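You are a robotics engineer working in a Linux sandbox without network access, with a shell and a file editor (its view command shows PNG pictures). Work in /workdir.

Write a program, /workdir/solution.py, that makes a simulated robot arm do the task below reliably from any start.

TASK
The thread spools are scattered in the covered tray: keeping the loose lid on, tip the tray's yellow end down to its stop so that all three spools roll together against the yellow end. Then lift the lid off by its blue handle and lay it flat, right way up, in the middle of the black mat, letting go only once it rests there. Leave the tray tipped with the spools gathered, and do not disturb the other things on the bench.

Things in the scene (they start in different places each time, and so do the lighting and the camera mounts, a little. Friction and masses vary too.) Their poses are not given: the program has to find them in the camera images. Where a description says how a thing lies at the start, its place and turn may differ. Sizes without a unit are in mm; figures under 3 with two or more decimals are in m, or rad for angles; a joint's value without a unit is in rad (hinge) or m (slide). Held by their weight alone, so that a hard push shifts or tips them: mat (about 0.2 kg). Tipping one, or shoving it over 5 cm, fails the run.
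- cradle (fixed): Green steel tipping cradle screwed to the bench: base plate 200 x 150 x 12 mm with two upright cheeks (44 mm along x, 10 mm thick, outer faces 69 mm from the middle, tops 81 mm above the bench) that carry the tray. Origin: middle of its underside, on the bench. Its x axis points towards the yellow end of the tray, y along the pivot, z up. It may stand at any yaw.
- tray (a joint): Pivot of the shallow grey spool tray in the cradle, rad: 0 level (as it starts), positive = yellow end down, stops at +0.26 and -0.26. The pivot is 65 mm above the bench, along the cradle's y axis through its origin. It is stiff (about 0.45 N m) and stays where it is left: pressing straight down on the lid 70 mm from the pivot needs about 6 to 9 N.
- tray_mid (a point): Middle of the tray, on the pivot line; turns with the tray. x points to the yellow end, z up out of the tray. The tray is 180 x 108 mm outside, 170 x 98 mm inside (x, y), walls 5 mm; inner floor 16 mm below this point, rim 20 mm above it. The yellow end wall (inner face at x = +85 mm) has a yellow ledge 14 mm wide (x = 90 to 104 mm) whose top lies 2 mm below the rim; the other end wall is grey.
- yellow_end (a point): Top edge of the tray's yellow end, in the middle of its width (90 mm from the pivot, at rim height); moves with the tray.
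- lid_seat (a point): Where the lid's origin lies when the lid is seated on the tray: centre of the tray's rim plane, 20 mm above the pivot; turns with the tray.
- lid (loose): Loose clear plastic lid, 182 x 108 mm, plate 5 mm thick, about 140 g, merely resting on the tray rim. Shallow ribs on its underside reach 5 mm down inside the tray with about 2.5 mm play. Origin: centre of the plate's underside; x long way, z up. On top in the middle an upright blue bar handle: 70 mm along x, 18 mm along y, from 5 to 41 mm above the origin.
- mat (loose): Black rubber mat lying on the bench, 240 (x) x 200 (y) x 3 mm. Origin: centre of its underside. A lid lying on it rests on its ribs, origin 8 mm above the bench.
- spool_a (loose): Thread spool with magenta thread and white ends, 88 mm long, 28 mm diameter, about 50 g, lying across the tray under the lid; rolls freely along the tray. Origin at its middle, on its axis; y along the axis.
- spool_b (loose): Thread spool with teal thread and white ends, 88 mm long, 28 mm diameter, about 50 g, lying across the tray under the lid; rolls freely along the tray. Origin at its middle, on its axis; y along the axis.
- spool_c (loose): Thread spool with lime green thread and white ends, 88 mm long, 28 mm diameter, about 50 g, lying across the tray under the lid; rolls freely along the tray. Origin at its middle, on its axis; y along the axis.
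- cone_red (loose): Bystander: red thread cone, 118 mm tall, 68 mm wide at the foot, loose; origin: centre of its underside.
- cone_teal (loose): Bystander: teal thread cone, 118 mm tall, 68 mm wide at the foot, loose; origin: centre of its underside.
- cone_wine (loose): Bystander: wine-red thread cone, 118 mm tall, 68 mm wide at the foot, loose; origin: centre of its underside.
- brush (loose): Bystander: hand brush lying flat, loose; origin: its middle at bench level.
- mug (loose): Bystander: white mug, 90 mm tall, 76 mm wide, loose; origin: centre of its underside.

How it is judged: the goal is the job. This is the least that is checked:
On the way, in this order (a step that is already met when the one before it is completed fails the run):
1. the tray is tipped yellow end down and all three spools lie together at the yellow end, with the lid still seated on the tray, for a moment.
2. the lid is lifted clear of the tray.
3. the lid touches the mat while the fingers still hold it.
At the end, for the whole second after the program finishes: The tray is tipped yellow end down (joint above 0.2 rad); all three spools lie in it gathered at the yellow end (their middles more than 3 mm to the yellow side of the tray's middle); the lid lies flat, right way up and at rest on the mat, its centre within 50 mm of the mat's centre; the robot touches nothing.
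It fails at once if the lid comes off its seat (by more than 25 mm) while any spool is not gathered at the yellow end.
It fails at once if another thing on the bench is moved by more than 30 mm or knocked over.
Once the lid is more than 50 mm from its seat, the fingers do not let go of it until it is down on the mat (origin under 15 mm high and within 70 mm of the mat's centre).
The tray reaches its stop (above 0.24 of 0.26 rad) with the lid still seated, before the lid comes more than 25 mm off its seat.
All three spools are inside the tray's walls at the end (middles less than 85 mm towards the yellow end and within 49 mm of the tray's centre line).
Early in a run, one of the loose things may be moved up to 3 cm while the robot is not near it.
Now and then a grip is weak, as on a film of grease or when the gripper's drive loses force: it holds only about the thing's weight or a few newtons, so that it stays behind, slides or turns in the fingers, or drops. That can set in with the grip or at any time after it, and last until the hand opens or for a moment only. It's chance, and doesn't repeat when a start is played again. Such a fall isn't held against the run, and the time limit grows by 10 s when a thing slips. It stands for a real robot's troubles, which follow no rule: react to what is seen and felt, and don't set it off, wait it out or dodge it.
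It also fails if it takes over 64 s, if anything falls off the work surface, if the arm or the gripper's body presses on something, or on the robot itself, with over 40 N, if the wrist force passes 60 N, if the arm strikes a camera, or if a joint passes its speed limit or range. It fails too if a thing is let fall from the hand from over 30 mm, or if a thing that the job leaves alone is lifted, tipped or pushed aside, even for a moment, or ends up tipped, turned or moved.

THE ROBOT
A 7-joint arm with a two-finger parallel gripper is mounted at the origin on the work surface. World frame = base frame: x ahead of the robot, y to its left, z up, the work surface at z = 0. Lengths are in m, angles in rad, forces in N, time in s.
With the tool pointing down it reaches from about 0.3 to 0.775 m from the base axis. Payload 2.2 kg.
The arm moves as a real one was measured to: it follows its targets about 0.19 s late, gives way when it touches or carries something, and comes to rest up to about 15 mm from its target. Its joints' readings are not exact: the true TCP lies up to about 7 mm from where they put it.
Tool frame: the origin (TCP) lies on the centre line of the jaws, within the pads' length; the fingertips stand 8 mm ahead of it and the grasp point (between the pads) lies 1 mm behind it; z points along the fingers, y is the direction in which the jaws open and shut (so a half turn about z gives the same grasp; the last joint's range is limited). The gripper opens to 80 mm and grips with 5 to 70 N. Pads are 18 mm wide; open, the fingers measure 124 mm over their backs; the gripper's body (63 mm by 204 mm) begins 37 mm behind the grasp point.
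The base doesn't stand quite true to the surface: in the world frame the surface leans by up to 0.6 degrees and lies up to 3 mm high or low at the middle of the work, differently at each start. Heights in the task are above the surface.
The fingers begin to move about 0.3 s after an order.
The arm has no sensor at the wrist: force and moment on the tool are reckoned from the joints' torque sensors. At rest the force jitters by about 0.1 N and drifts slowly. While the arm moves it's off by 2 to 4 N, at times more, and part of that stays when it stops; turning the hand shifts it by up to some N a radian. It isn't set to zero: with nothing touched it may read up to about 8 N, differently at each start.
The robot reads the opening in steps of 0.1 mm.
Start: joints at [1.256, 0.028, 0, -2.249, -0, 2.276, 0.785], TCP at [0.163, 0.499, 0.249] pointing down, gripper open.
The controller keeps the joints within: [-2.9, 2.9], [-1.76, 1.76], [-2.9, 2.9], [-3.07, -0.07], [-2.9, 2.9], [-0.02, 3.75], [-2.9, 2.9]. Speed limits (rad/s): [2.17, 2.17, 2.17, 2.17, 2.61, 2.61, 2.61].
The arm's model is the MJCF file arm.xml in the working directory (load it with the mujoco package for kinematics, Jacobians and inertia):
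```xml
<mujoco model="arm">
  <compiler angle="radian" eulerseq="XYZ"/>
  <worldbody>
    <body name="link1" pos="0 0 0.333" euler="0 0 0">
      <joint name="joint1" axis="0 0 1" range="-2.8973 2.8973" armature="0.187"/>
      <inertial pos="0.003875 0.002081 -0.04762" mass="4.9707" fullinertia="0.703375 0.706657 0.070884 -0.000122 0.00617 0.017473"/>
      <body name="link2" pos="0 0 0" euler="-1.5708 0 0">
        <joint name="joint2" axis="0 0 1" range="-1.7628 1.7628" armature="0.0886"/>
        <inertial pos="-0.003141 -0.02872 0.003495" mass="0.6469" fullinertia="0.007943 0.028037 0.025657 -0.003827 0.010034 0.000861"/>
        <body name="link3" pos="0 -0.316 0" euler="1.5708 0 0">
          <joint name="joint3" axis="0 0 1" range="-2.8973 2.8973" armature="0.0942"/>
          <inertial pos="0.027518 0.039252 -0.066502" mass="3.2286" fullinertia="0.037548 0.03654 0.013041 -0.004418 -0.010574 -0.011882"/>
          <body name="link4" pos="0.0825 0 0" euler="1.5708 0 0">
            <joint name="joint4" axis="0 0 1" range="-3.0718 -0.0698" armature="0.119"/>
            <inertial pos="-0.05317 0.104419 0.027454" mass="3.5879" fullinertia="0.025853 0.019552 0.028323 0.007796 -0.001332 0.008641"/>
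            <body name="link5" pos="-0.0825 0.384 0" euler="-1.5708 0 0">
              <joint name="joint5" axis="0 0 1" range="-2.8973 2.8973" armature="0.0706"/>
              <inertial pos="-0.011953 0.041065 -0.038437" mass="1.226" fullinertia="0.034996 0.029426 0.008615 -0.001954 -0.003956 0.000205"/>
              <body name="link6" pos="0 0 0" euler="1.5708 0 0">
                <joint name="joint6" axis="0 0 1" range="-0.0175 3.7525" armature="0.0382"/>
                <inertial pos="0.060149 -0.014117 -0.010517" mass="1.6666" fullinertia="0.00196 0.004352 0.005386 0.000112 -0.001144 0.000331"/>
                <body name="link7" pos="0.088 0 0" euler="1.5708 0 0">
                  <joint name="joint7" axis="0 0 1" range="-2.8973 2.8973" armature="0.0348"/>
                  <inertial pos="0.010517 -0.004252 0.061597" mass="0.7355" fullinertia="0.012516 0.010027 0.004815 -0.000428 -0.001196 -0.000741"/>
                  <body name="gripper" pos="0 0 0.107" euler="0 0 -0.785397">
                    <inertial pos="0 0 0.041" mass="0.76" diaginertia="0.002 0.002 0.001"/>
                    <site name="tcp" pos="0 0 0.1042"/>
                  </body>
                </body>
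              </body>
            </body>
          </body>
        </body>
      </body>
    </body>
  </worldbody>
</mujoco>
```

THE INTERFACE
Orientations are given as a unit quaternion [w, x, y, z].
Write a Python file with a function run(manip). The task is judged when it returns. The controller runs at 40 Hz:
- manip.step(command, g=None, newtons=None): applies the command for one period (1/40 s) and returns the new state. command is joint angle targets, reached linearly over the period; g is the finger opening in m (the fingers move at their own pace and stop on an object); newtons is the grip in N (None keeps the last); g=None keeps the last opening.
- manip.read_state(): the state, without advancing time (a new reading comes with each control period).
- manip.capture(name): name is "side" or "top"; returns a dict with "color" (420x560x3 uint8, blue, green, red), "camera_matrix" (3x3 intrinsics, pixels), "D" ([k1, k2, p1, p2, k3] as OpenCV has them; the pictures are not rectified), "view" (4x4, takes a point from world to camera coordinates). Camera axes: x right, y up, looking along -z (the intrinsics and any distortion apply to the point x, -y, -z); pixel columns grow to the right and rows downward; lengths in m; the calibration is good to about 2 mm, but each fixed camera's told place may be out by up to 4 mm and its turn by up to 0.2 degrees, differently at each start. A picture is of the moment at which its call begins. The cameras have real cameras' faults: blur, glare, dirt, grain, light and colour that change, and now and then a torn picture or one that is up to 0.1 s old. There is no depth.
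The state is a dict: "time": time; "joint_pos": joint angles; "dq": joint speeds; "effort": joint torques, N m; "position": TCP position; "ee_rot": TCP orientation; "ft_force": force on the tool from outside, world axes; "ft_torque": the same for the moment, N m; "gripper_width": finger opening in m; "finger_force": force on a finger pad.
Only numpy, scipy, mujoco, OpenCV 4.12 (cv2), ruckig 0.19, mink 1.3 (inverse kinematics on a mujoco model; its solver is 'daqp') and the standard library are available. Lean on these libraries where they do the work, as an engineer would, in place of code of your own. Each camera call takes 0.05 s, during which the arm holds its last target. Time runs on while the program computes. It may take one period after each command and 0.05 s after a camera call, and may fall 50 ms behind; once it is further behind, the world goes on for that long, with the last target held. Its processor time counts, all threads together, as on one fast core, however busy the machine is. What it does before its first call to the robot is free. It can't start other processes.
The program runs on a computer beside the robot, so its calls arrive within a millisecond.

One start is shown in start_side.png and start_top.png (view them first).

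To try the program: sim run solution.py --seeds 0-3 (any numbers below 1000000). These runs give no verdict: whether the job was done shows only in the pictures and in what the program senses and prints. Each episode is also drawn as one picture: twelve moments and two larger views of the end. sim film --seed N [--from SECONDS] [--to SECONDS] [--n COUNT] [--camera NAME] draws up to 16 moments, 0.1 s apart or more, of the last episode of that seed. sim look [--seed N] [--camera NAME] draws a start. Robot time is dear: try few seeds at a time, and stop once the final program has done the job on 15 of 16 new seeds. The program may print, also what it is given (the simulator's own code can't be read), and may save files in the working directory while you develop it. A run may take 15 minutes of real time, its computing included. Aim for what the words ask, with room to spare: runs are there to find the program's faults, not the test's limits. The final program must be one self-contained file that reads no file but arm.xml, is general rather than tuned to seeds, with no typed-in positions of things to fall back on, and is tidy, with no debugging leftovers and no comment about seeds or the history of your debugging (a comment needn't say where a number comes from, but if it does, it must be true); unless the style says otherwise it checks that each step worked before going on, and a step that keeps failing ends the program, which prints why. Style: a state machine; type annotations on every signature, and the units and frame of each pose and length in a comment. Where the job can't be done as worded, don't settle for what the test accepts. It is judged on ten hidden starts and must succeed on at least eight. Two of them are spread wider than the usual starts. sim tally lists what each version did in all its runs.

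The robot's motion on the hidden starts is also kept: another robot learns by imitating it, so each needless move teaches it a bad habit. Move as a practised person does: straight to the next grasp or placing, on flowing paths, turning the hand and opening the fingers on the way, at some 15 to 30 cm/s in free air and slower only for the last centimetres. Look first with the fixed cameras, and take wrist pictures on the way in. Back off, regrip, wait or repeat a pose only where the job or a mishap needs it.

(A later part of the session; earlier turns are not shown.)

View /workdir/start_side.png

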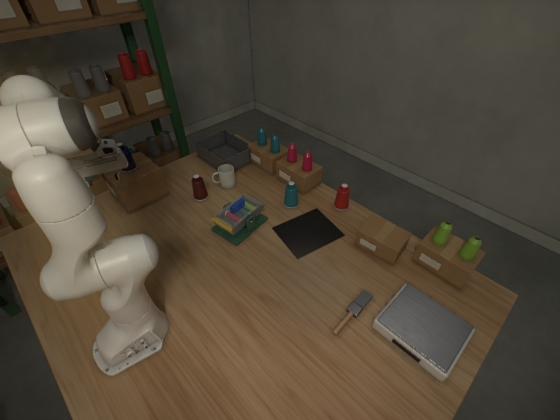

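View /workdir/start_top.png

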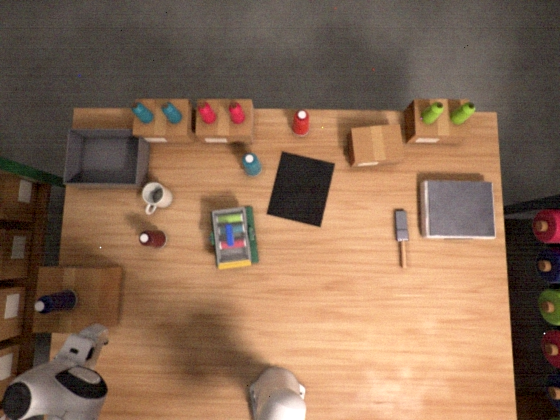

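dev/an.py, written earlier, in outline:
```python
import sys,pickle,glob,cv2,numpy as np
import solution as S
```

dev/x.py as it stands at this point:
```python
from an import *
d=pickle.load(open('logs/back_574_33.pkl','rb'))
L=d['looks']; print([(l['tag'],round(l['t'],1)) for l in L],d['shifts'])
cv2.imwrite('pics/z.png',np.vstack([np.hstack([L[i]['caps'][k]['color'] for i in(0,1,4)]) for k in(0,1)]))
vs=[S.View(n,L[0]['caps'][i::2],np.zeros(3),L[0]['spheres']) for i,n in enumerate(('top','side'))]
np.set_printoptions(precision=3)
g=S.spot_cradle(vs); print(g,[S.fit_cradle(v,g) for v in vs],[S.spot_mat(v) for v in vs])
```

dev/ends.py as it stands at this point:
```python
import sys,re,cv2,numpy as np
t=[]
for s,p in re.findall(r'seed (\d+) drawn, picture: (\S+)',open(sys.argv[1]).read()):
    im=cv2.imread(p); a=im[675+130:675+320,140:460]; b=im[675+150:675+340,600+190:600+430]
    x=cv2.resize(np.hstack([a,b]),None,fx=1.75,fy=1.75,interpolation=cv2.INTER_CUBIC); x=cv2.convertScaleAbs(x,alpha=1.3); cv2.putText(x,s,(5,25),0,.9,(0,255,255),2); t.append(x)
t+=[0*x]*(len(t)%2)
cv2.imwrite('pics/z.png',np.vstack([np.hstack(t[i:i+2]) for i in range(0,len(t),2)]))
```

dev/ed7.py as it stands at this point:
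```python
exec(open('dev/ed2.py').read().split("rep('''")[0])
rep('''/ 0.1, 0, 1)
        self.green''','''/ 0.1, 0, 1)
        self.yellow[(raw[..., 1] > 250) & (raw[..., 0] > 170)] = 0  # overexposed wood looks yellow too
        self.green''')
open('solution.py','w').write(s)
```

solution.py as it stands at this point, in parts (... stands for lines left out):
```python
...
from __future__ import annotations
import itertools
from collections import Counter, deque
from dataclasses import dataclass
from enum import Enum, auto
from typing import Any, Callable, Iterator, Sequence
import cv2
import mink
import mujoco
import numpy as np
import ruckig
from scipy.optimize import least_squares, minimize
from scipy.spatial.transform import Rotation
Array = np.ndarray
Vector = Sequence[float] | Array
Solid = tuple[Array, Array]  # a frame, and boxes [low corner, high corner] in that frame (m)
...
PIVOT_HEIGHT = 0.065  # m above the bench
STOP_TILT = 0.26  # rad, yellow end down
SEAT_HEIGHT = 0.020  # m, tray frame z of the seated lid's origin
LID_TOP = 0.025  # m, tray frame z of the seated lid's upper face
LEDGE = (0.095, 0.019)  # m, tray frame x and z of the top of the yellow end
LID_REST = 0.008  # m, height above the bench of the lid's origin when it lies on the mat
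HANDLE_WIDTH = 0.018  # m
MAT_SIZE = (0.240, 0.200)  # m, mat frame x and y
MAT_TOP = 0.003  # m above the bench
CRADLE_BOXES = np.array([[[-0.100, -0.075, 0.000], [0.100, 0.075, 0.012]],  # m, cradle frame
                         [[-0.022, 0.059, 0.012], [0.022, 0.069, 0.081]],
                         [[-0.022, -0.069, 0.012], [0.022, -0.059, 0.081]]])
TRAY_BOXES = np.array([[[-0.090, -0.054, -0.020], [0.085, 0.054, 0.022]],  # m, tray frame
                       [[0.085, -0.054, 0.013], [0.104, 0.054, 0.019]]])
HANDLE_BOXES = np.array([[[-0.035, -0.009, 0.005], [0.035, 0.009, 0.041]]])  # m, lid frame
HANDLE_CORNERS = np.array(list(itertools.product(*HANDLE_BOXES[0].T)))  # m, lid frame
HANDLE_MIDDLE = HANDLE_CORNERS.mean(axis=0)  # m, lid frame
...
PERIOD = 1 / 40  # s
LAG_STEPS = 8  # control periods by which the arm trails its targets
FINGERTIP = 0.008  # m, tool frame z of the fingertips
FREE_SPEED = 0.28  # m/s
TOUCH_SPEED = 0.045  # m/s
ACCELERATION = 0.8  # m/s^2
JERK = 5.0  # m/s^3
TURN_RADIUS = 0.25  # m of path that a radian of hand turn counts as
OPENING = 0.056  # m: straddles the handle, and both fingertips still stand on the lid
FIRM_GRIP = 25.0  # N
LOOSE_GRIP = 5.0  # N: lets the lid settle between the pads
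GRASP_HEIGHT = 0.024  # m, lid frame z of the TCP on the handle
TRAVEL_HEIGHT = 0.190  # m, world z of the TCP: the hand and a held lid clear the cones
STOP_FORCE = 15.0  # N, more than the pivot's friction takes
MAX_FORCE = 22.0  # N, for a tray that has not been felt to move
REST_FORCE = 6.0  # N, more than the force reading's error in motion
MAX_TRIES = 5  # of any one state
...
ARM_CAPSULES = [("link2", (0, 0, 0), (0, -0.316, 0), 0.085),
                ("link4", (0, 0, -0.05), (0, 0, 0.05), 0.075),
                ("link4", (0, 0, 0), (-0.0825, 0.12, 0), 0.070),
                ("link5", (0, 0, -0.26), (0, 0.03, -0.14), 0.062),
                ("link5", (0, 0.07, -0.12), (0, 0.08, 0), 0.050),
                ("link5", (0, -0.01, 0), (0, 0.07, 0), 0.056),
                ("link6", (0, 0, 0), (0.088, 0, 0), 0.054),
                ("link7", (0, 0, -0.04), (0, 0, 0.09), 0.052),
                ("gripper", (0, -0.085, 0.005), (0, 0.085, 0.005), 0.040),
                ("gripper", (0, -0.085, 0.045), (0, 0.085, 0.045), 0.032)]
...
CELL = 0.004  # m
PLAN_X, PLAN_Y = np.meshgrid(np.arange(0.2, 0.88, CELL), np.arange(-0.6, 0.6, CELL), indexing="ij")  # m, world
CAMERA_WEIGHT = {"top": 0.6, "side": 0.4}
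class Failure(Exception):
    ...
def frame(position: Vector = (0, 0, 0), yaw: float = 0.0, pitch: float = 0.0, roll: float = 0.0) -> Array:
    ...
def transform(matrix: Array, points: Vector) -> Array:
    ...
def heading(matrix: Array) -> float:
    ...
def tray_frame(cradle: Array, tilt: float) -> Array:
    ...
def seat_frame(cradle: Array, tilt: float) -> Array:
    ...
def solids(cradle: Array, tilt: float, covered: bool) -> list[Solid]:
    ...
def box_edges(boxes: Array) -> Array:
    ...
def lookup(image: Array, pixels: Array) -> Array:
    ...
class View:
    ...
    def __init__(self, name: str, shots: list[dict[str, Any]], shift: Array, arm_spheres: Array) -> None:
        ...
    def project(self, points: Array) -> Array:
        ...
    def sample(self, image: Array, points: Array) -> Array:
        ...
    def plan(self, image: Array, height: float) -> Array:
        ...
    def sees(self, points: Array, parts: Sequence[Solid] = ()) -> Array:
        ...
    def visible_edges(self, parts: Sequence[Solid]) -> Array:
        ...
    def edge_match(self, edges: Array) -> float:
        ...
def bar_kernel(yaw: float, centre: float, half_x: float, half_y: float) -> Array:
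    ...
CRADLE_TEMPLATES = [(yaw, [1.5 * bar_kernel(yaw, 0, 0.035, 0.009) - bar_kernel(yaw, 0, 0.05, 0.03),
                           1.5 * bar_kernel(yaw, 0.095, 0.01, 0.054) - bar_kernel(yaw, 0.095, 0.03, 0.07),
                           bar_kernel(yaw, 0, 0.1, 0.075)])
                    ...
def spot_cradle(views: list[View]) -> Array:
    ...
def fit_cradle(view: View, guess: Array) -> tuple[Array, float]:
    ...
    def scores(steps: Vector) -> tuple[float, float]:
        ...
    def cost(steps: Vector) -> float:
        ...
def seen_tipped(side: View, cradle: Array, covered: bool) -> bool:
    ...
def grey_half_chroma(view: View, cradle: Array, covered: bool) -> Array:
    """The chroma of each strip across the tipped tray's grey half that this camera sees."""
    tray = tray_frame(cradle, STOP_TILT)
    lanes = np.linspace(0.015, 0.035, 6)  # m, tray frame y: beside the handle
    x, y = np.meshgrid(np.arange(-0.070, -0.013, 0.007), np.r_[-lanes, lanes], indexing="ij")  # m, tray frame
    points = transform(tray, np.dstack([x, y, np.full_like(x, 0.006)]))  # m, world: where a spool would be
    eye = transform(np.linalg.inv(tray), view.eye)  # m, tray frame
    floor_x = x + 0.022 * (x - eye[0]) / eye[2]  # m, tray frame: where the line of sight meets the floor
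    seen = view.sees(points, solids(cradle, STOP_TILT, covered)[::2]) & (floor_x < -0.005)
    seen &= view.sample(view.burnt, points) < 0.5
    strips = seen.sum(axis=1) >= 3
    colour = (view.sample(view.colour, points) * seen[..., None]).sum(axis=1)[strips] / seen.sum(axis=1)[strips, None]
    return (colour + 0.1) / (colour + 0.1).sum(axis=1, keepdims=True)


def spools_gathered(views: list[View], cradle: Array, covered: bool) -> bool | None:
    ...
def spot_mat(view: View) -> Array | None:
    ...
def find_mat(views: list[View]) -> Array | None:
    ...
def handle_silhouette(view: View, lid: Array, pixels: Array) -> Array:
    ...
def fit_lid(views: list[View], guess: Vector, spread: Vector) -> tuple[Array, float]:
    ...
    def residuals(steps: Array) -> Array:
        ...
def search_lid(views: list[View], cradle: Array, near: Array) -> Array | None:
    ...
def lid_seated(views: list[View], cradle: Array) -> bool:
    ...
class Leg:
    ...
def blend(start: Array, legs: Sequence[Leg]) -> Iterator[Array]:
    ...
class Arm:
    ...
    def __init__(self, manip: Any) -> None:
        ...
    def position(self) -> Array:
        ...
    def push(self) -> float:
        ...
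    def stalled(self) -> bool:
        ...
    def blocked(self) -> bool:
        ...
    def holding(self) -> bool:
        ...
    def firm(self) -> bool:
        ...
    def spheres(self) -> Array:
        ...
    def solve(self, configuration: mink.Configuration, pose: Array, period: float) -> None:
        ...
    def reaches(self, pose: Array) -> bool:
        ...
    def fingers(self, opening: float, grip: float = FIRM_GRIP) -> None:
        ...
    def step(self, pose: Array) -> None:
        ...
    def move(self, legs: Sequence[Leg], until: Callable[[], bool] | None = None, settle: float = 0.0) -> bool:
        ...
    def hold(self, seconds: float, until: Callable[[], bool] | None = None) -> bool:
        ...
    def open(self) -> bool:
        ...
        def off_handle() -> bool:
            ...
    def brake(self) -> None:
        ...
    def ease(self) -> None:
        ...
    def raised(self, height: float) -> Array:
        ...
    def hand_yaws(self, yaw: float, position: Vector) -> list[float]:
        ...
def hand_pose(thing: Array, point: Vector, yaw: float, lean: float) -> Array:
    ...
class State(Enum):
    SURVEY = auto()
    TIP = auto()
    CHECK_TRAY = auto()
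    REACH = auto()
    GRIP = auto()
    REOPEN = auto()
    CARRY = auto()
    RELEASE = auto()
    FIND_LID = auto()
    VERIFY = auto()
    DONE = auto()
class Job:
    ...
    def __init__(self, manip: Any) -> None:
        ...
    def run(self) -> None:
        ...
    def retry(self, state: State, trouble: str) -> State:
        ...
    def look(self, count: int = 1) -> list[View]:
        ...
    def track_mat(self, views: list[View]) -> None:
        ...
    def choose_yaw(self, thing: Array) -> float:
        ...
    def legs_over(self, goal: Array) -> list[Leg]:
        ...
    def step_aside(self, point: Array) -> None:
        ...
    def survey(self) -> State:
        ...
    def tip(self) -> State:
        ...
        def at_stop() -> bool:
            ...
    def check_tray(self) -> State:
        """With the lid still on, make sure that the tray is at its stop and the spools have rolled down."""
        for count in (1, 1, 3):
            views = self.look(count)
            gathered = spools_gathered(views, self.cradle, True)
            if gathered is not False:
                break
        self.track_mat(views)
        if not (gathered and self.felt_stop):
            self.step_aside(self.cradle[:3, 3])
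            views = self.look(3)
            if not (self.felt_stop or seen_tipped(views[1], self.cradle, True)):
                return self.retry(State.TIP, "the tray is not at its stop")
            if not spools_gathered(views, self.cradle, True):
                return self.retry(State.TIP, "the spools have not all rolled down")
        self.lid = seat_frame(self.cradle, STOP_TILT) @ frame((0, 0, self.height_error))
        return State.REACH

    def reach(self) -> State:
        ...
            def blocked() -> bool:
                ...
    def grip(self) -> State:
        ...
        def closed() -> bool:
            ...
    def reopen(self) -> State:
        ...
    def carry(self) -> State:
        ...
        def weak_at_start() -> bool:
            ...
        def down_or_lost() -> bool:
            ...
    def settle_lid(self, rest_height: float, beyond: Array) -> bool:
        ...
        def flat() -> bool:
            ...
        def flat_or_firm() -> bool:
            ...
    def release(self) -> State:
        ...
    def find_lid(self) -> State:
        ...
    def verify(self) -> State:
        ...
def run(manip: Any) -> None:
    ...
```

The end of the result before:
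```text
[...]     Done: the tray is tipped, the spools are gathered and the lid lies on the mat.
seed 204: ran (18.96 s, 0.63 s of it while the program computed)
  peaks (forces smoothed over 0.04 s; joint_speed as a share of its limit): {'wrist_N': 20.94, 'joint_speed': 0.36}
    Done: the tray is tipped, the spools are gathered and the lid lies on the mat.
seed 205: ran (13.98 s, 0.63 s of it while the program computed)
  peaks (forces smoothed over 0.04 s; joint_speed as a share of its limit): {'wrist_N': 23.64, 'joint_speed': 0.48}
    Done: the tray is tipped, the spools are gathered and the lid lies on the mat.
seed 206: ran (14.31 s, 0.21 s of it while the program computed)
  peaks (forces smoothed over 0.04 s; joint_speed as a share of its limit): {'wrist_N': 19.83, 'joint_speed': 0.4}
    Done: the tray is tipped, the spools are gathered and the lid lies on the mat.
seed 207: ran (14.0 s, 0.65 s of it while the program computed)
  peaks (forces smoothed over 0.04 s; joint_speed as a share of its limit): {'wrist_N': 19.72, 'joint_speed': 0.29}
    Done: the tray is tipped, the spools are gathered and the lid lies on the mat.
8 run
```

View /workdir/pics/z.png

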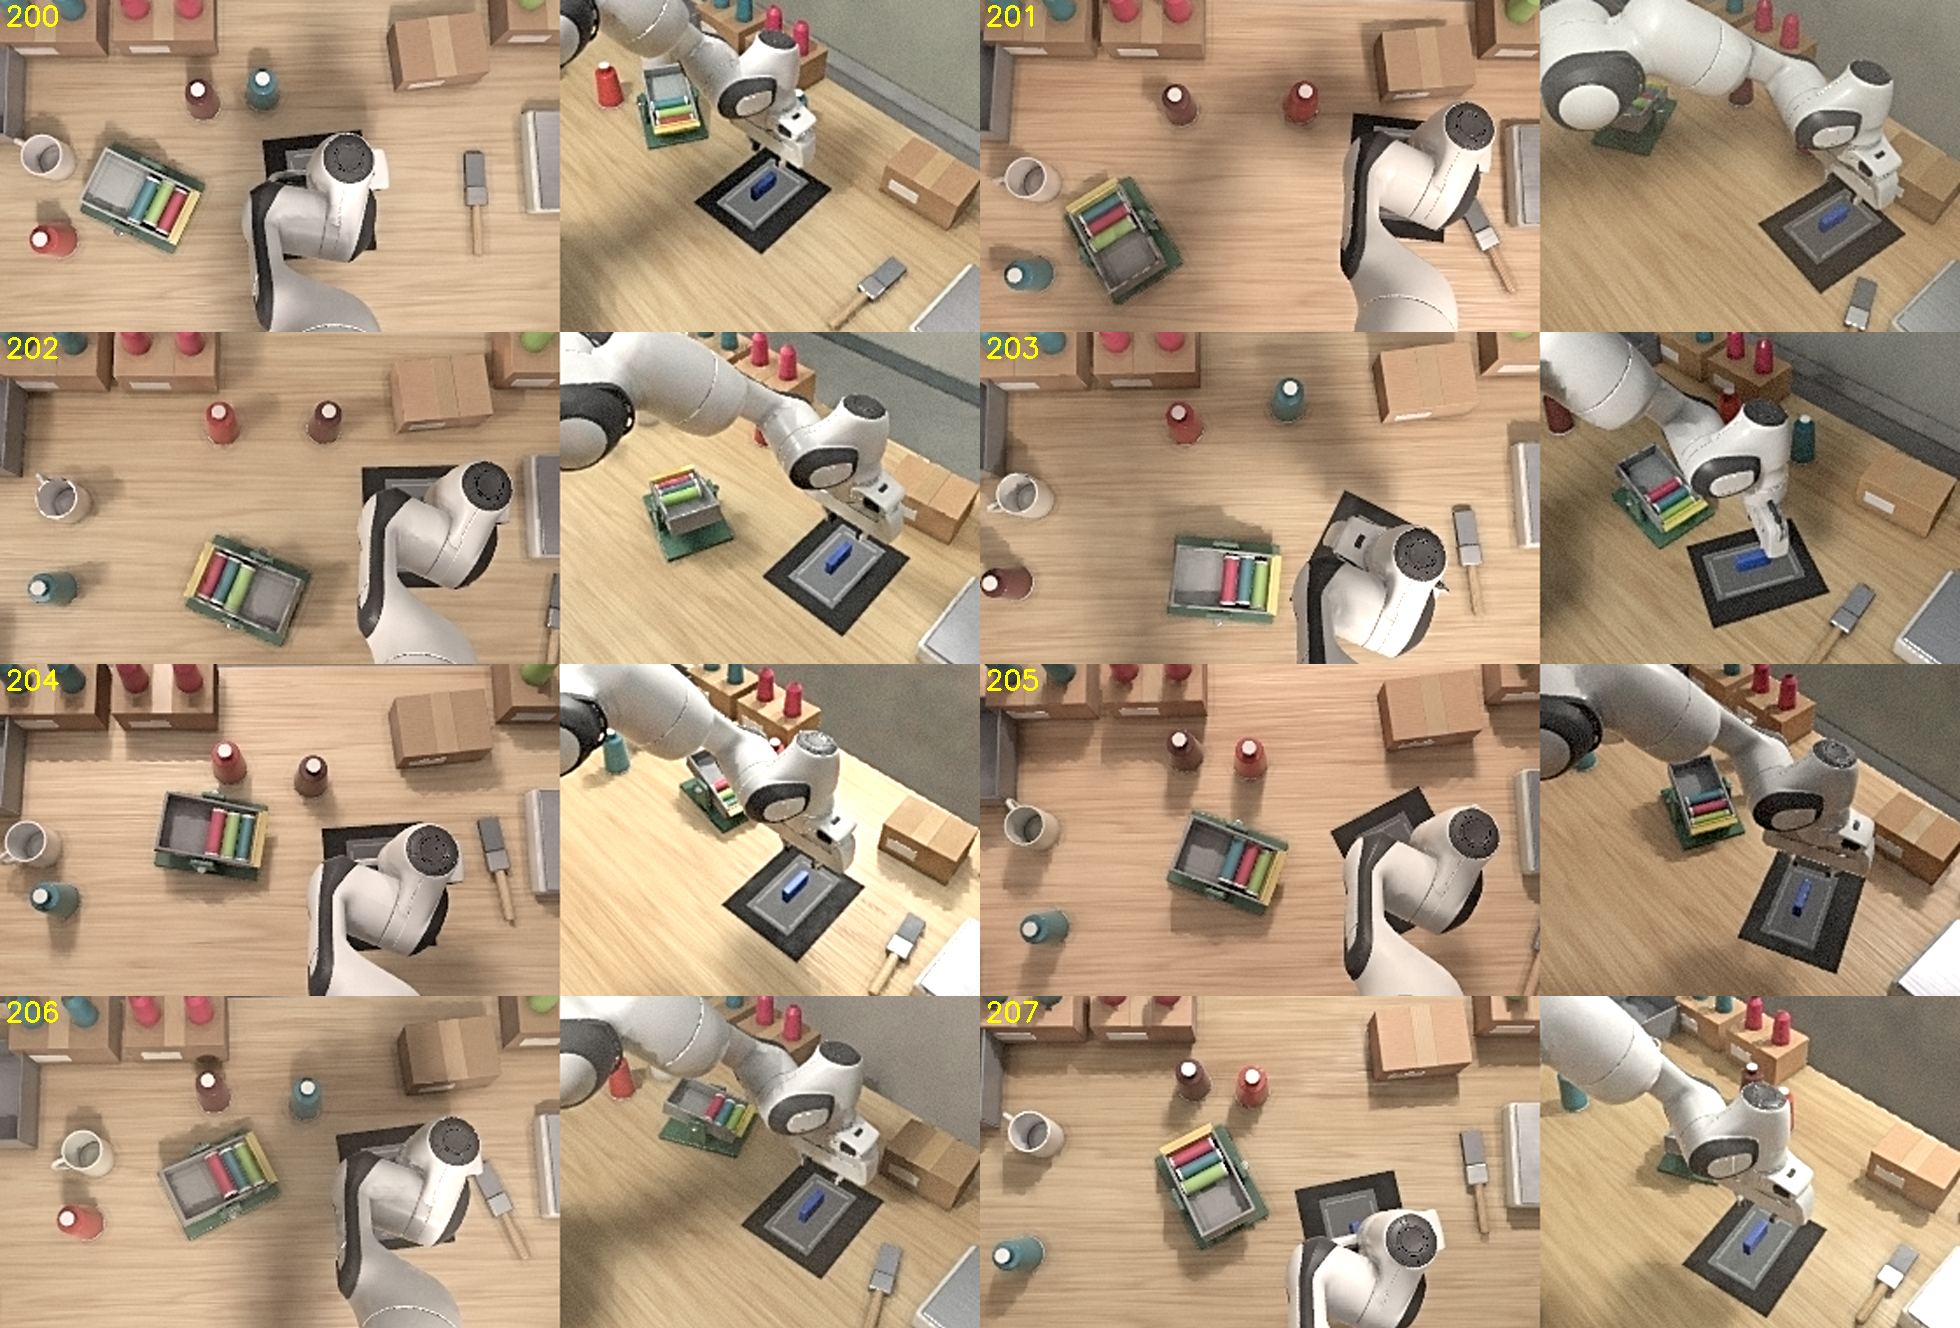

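```bash
cd /workdir; rm -f logs/r_*; sim run dev/wrap.py --seeds 204 | grep -v drawn; python dev/an.py logs/r_*; cat > dev/x.py <<'E'
from an import *
np.set_printoptions(precision=3)
d=pickle.load(open(glob.glob('logs/r_*')[0],'rb')); C=d['cradle']; t=[]
for l in d['looks']:
    if l['tag']!='check_tray': continue
    for v in views(l):
        c=S.grey_half_chroma(v,C,True); print(v.name,len(c),np.linalg.norm(c[:,None]-c,axis=2).max(1,initial=0))
        u=v.project(S.transform(C,[0,0,.06])).astype(int)
        im=cv2.resize(np.clip(v.colour*200,0,255).astype(np.uint8)[u[1]-40:u[1]+40,u[0]-40:u[0]+40],None,fx=5,fy=5,interpolation=cv2.INTER_CUBIC)
        x,y=np.meshgrid(np.arange(-.07,-.013,.007),[-.035,-.025,-.015,.015,.025,.035]); P=S.transform(S.tray_frame(C,.26),np.dstack([x,y,0*x+.006])).reshape(-1,3)
        for p in (v.project(P[v.sees(P,S.solids(C,.26,True)[::2])])-u+40+.5)*5-.5: cv2.circle(im,tuple(np.round(p).astype(int)),1,(0,255,0),-1)
        t.append(im)
t+=[0*im]*(-len(t)%4)
cv2.imwrite('pics/z.png',np.vstack([np.hstack(t[i:i+4]) for i in range(0,len(t),4)]))
E
python dev/x.py
```

View /workdir/pics/z.png

```text
seed 204: ran (14.03 s, 0.56 s of it while the program computed)
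  peaks (forces smoothed over 0.04 s; joint_speed as a share of its limit): {'wrist_N': 20.93, 'joint_speed': 0.37}
  printed:
    survey 0.0-0.9; tip 0.9-5.6; check_tray 5.6-5.7; reach 5.7-6.8; grip 6.8-7.6; carry 7.6-11.0; release 11.0-12.6; verify 12.6-12.7; DONE
    cradle [0.641 0.111] -1.74 seat_err 0.0059 felt True
1 run
r_641_111.pkl | che n9 0.031 stop=True | ver n9 0.019 stop=True | lid 0.91 [4.5 1. ] 3deg
     press err [ 2.1 -2.2  6.3] grasp err [ 0.2  2.9 -1.5] dF close [ 0.3 -0.7 -0.6] rest z 36.2 exp 36.8 min ff 24.9 rel ff 0.0
top 9 [0.031 0.028 0.024 0.025 0.023 0.016 0.018 0.026 0.031]
side 0 []
```

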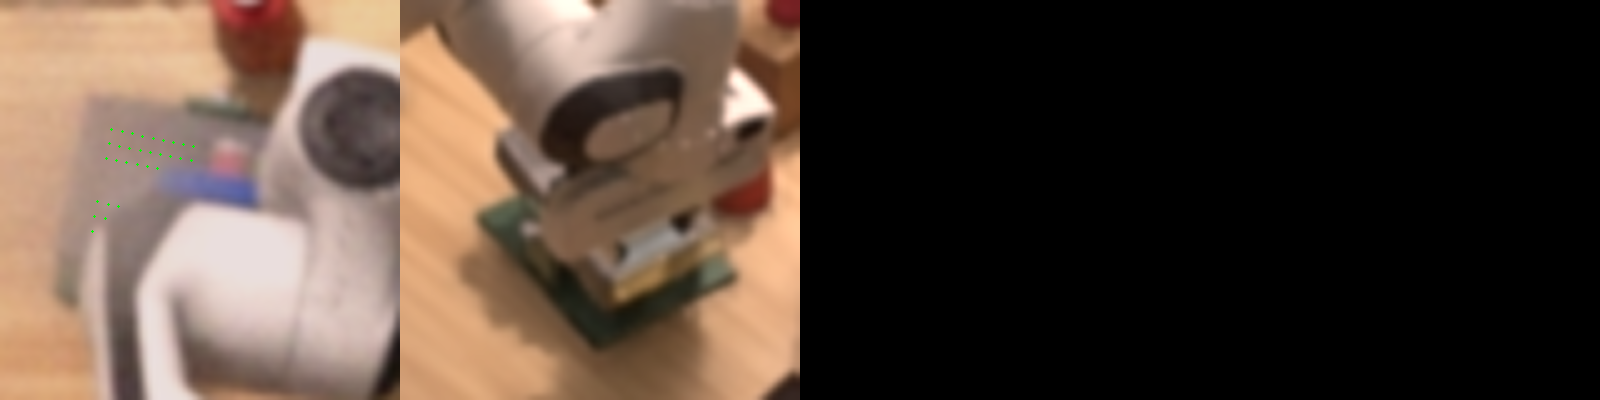

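```bash
cd /workdir; grep "204 drawn" logs/final1.txt; cp $(grep "204 drawn" logs/final1.txt | awk '{print $5}') pics/f204.png; cat > dev/ed10.py <<'E'
exec(open('dev/ed2.py').read().split("rep('''")[0])
rep('''    seen = view.sees(points, solids(cradle, STOP_TILT, covered)[::2]) & (floor_x < -0.005)
    seen &= view.sample(view.burnt, points) < 0.5
''','''    screens = [(cradle, CRADLE_BOXES)]
    if covered:  # the handle's blue is blurred beyond its outline
        screens.append((seat_frame(cradle, STOP_TILT), HANDLE_BOXES + [[-0.009], [0.009]]))  # m
    seen = view.sees(points, screens) & (floor_x < -0.005) & (view.sample(view.burnt, points) < 0.5)
''')
rep("np.linspace(0.015, 0.035, 6)","np.linspace(0.016, 0.036, 8)")
rep('''        if not (gathered and self.felt_stop):
''','''        if not (gathered and self.felt_stop):
            print(f"{self.arm.state['time']:.1f} s: the tipping is not confirmed; moving aside for a clear look")
''')
open('solution.py','w').write(s)
E
python dev/ed10.py; cat > dev/x2.py <<'E'
from an import *
neg=[];pos=[]
for f in glob.glob('logs/[remlsbcw]*.pkl'):
    d=pickle.load(open(f,'rb'))
    for l in d['looks']:
        if l['tag'] in('survey','check_tray'):
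            c=max((S.grey_half_chroma(v,d['cradle'],True) for v in views(l)),key=len)
            (pos if l['tag']=='survey' else neg).append((round(float(np.linalg.norm(c[:,None]-c,axis=2).max()),3),len(c)))
print('gathered',sorted(neg)); print('scattered',sorted(pos))
E
python dev/x2.py; sed -i '/^from an import views/,$d' dev/cov.py; python dev/cov.py
```

View /workdir/pics/f204.png

```text
seed 204 drawn, picture: /workdir/pics/film_43_204.png
gathered [(0.001, 9), (0.002, 9), (0.002, 9), (0.002, 9), (0.002, 9), (0.002, 9), (0.003, 9), (0.003, 9), (0.005, 9), (0.007, 9), (0.013, 9), (0.014, 9)]
scattered [(0.067, 9), (0.07, 9), (0.109, 9), (0.11, 9), (0.111, 9), (0.117, 9), (0.132, 9), (0.137, 9), (0.152, 9), (0.163, 9), (0.171, 9), (0.195, 9)]
[(4, 1), (5, 3), (6, 13), (7, 25), (8, 111), (9, 345)] [(np.float64(0.737), np.float64(-0.4)), (np.float64(0.755), np.float64(0.2))]
[-0.27  0.09 -0.   -2.85 -0.6   1.84 -2.12] [ 0.77  1.19  0.   -0.78  0.63  3.09  2.43]
```

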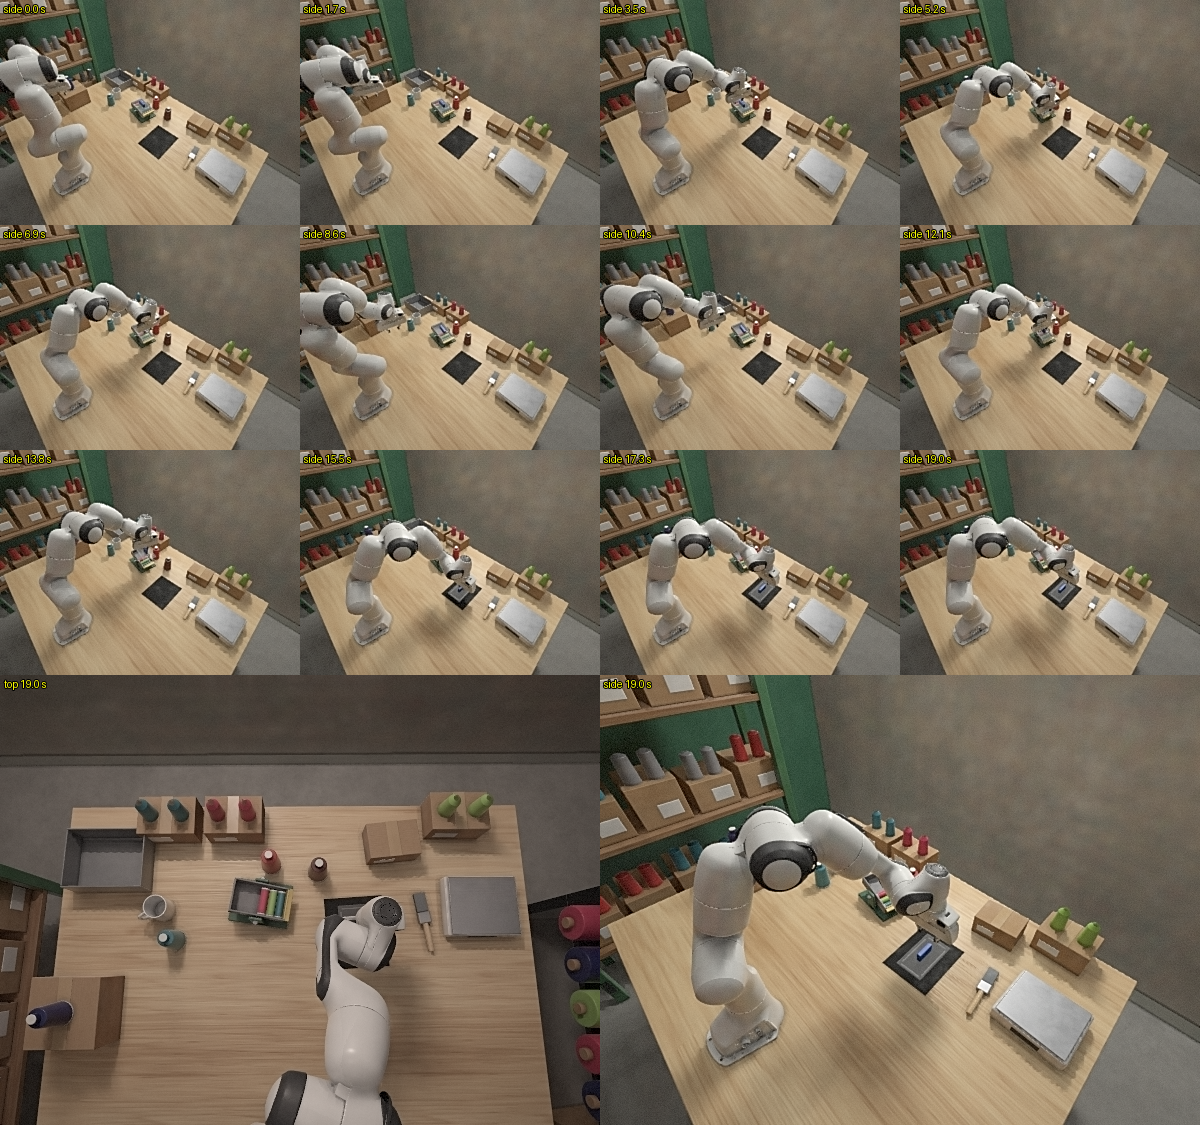

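```bash
cd /workdir; sim run solution.py --seeds 300-307 | tee logs/final2.txt | grep -v "drawn\|printed"; python dev/ends.py logs/final2.txt
```

View /workdir/pics/z.png

```text
seed 300: ran (13.85 s, 0.6 s of it while the program computed)
  peaks (forces smoothed over 0.04 s; joint_speed as a share of its limit): {'wrist_N': 19.33, 'joint_speed': 0.34}
    Done: the tray is tipped, the spools are gathered and the lid lies on the mat.
seed 301: ran (13.27 s, 0.39 s of it while the program computed)
  peaks (forces smoothed over 0.04 s; joint_speed as a share of its limit): {'wrist_N': 25.13, 'joint_speed': 0.62}
    Done: the tray is tipped, the spools are gathered and the lid lies on the mat.
seed 302: ran (14.63 s, 0.58 s of it while the program computed)
  peaks (forces smoothed over 0.04 s; joint_speed as a share of its limit): {'wrist_N': 17.74, 'joint_speed': 0.39}
    Done: the tray is tipped, the spools are gathered and the lid lies on the mat.
seed 303: ran (14.33 s, 0.51 s of it while the program computed)
  peaks (forces smoothed over 0.04 s; joint_speed as a share of its limit): {'wrist_N': 21.88, 'joint_speed': 0.41}
    Done: the tray is tipped, the spools are gathered and the lid lies on the mat.
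seed 304: ran (14.24 s, 0.69 s of it while the program computed)
  peaks (forces smoothed over 0.04 s; joint_speed as a share of its limit): {'wrist_N': 17.33, 'joint_speed': 0.33}
    Done: the tray is tipped, the spools are gathered and the lid lies on the mat.
seed 305: ran (13.9 s, 0.65 s of it while the program computed)
  peaks (forces smoothed over 0.04 s; joint_speed as a share of its limit): {'wrist_N': 18.33, 'joint_speed': 0.29}
    Done: the tray is tipped, the spools are gathered and the lid lies on the mat.
seed 306: ran (13.81 s, 0.58 s of it while the program computed)
  peaks (forces smoothed over 0.04 s; joint_speed as a share of its limit): {'wrist_N': 21.75, 'joint_speed': 0.48}
    Done: the tray is tipped, the spools are gathered and the lid lies on the mat.
seed 307: ran (13.87 s, 0.59 s of it while the program computed)
  peaks (forces smoothed over 0.04 s; joint_speed as a share of its limit): {'wrist_N': 22.13, 'joint_speed': 0.49}
    Done: the tray is tipped, the spools are gathered and the lid lies on the mat.
8 run
```

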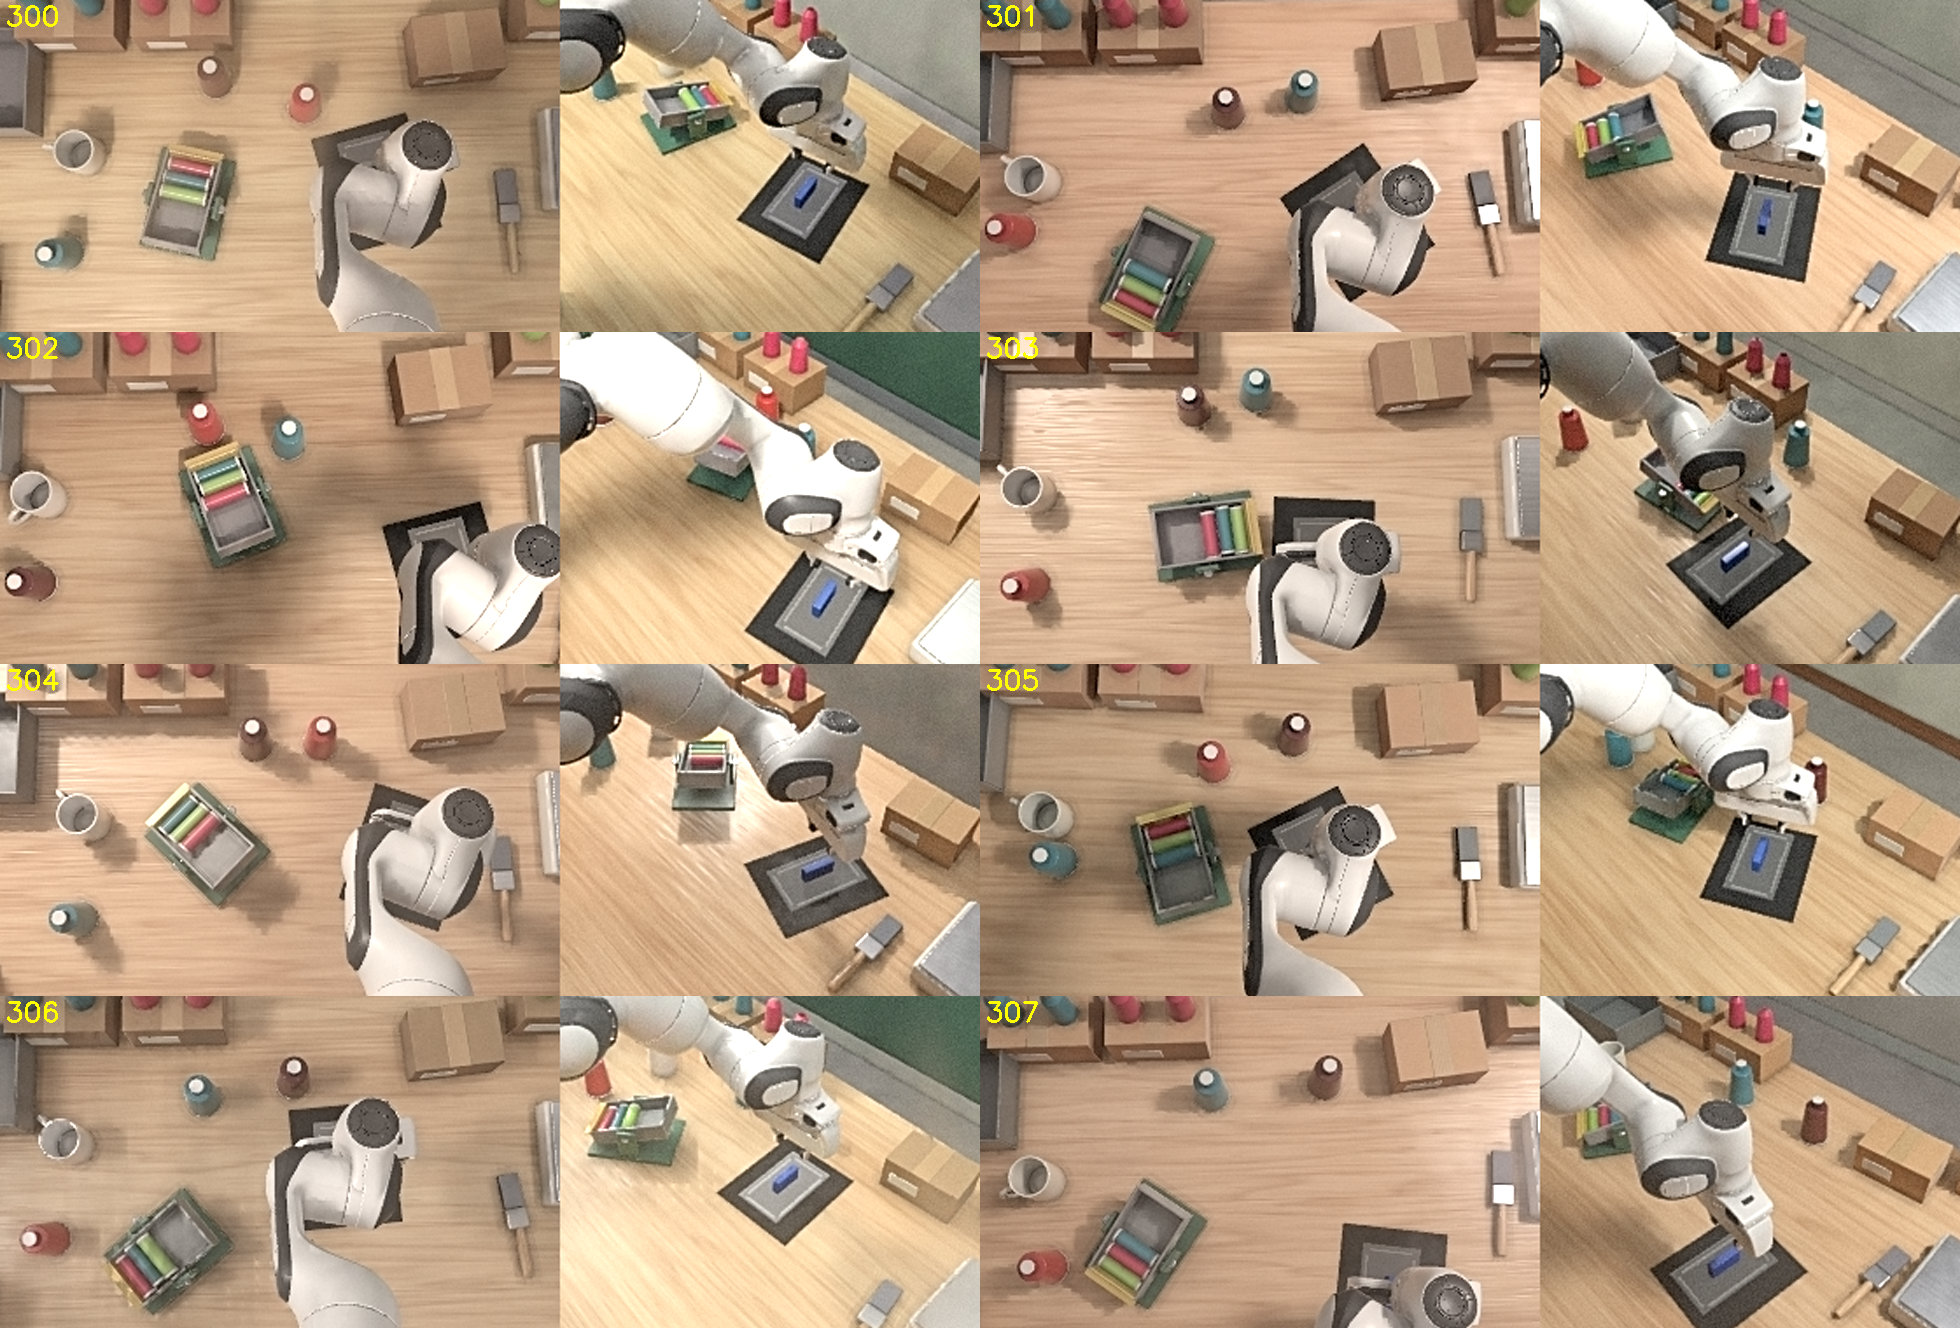

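```bash
cd /workdir; sim run solution.py --seeds 308-315 | tee logs/final3.txt | grep -v "drawn\|printed"; python dev/ends.py logs/final3.txt; sim tally
```

View /workdir/pics/z.png

```text
seed 308: ran (14.07 s, 0.57 s of it while the program computed)
  peaks (forces smoothed over 0.04 s; joint_speed as a share of its limit): {'wrist_N': 18.21, 'joint_speed': 0.32}
    Done: the tray is tipped, the spools are gathered and the lid lies on the mat.
seed 309: ran (14.06 s, 0.58 s of it while the program computed)
  peaks (forces smoothed over 0.04 s; joint_speed as a share of its limit): {'wrist_N': 17.38, 'joint_speed': 0.32}
    Done: the tray is tipped, the spools are gathered and the lid lies on the mat.
seed 310: ran (13.86 s, 0.53 s of it while the program computed)
  peaks (forces smoothed over 0.04 s; joint_speed as a share of its limit): {'wrist_N': 19.6, 'joint_speed': 0.34}
    Done: the tray is tipped, the spools are gathered and the lid lies on the mat.
seed 311: ran (13.63 s, 0.58 s of it while the program computed)
  peaks (forces smoothed over 0.04 s; joint_speed as a share of its limit): {'wrist_N': 17.41, 'joint_speed': 0.29}
    Done: the tray is tipped, the spools are gathered and the lid lies on the mat.
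seed 312: ran (13.37 s, 0.57 s of it while the program computed)
  peaks (forces smoothed over 0.04 s; joint_speed as a share of its limit): {'wrist_N': 25.15, 'joint_speed': 0.53}
    Done: the tray is tipped, the spools are gathered and the lid lies on the mat.
seed 313: ran (14.09 s, 0.59 s of it while the program computed)
  peaks (forces smoothed over 0.04 s; joint_speed as a share of its limit): {'wrist_N': 17.9, 'joint_speed': 0.53}
    Done: the tray is tipped, the spools are gathered and the lid lies on the mat.
seed 314: ran (13.81 s, 0.53 s of it while the program computed)
  peaks (forces smoothed over 0.04 s; joint_speed as a share of its limit): {'wrist_N': 19.1, 'joint_speed': 0.3}
    Done: the tray is tipped, the spools are gathered and the lid lies on the mat.
seed 315: ran (14.33 s, 0.51 s of it while the program computed)
  peaks (forces smoothed over 0.04 s; joint_speed as a share of its limit): {'wrist_N': 20.06, 'joint_speed': 0.32}
    Done: the tray is tipped, the spools are gathered and the lid lies on the mat.
8 run
versions 1-2: 10 runs
version 3, dev/wrap.py: 10 runs, on seeds 0-9; peak wrist force 34 N, highest fall 1 mm, largest shift of a thing to be left alone 0 mm
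version 4, dev/wrap.py: 4 runs, on seeds 4-7; peak wrist force 25 N, highest fall 1 mm, largest shift of a thing to be left alone 0 mm
version 5, dev/f_stay.py: 1 runs, on seeds 10; peak wrist force 24 N, highest fall 1 mm, largest shift of a thing to be left alone 0 mm
version 6, dev/f_back.py: 3 runs, on seeds 11,15; peak wrist force 24 N, highest fall 25 mm, largest shift of a thing to be left alone 0 mm
version 7, dev/f_edge.py: 2 runs, on seeds 12,17; peak wrist force 35 N, highest fall 53 mm, largest shift of a thing to be left alone 0 mm
version 8, dev/f_mid.py: 1 runs, on seeds 13; peak wrist force 25 N, highest fall 110 mm, largest shift of a thing to be left alone 0 mm
version 9, dev/f_late.py: 2 runs, on seeds 14,19; peak wrist force 23 N, highest fall 122 mm, largest shift of a thing to be left alone 0 mm
version 10, dev/f_crook.py: 1 runs, on seeds 16; peak wrist force 21 N, highest fall 1 mm, largest shift of a thing to be left alone 0 mm
version 11, dev/f_weak.py: 1 runs, on seeds 18; peak wrist force 25 N, highest fall 0 mm, largest shift of a thing to be left alone 0 mm
version 12, solution.py: 8 runs, on seeds 200-207; peak wrist force 24 N, highest fall 1 mm, largest shift of a thing to be left alone 0 mm
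version 13, dev/wrap.py: 1 runs, on seeds 204; peak wrist force 21 N, highest fall 0 mm, largest shift of a thing to be left alone 0 mm
version 14, solution.py as it stands: 16 runs, on seeds 300-315; peak wrist force 25 N, highest fall 1 mm, largest shift of a thing to be left alone 0 mm
```

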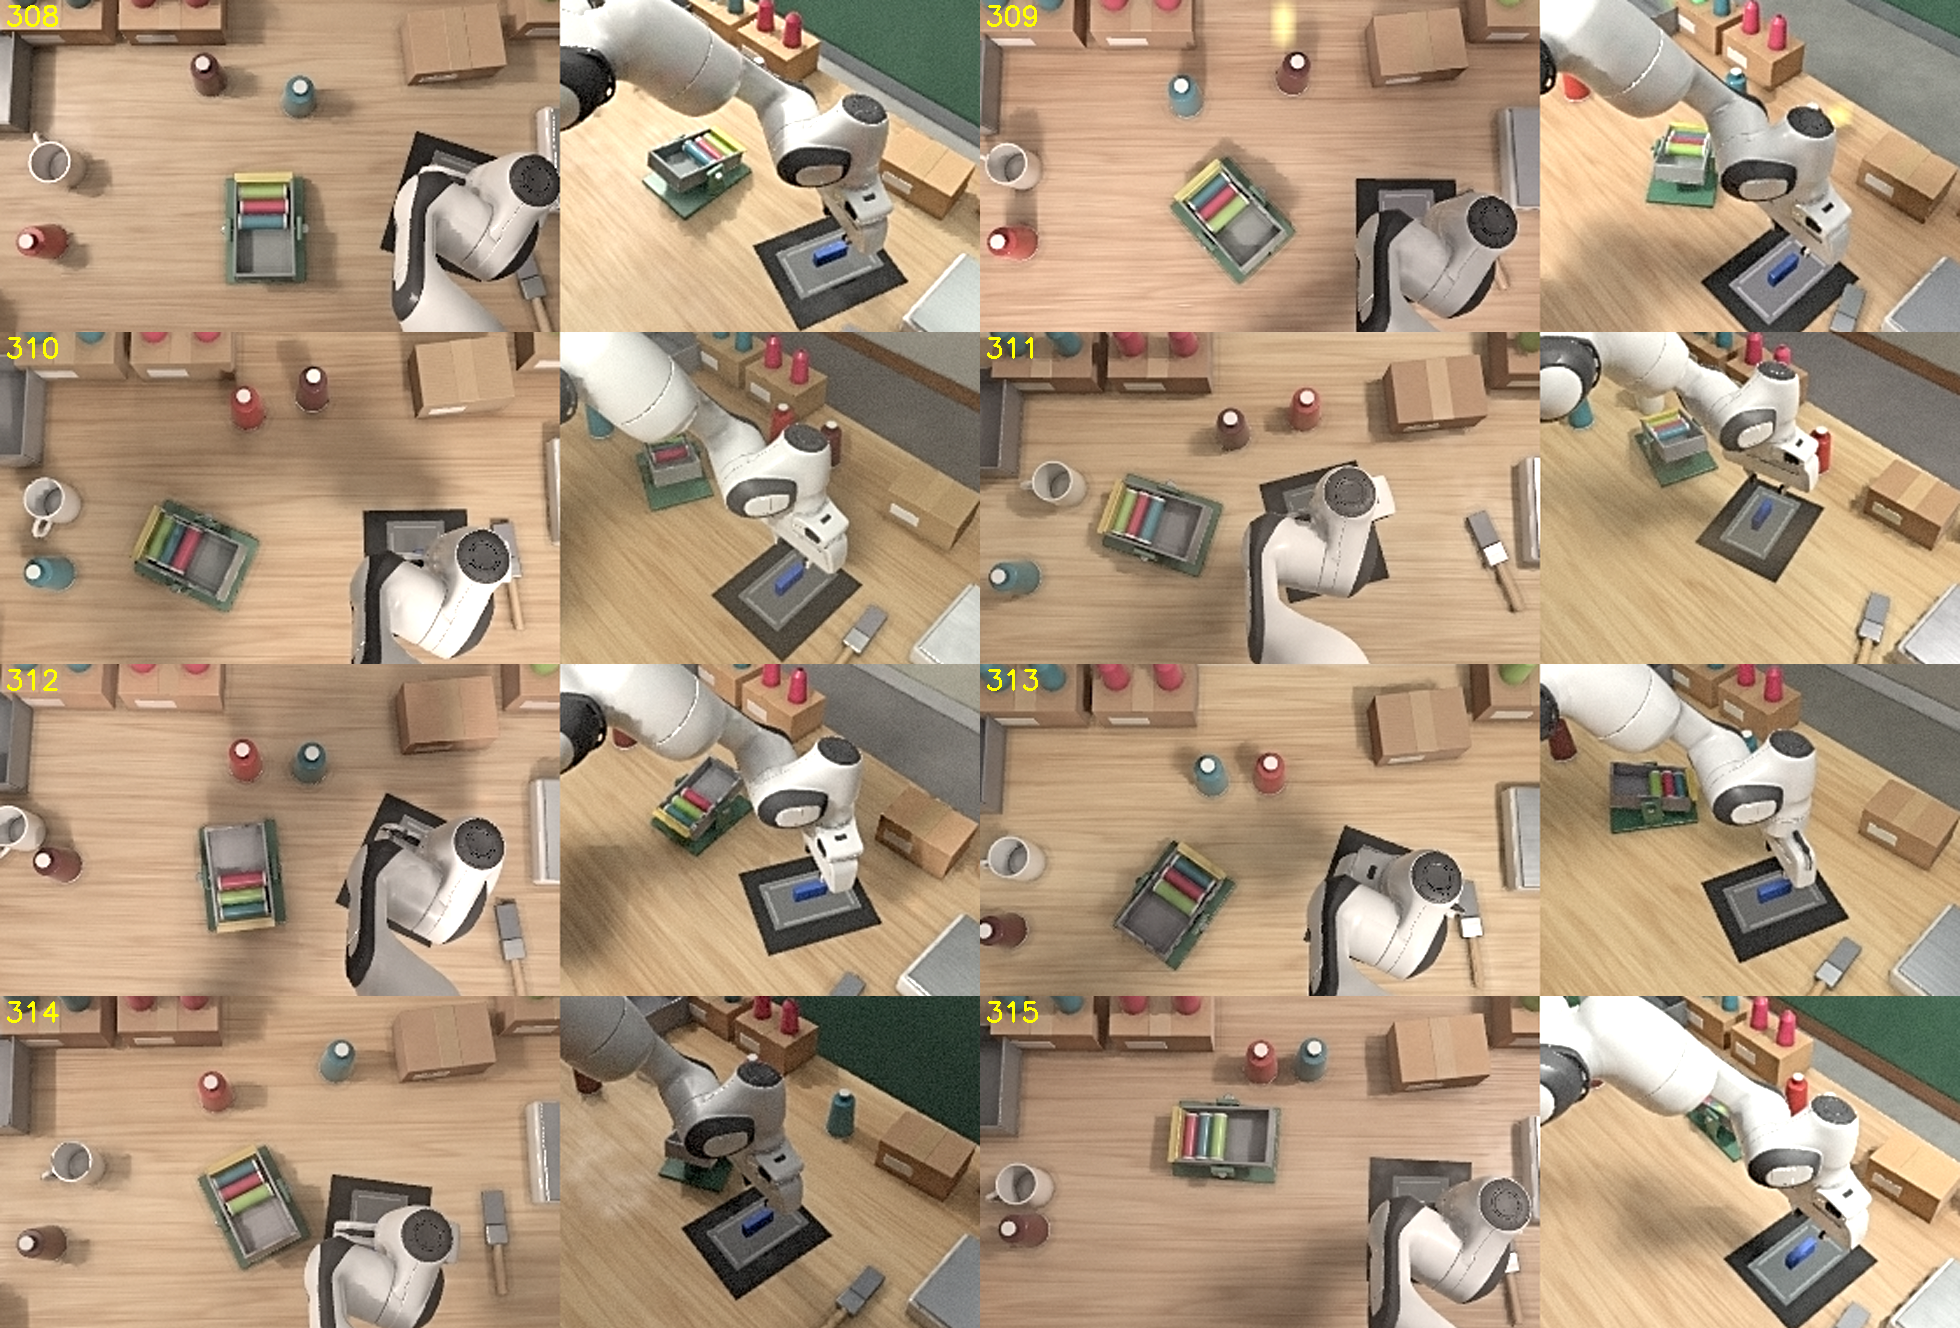

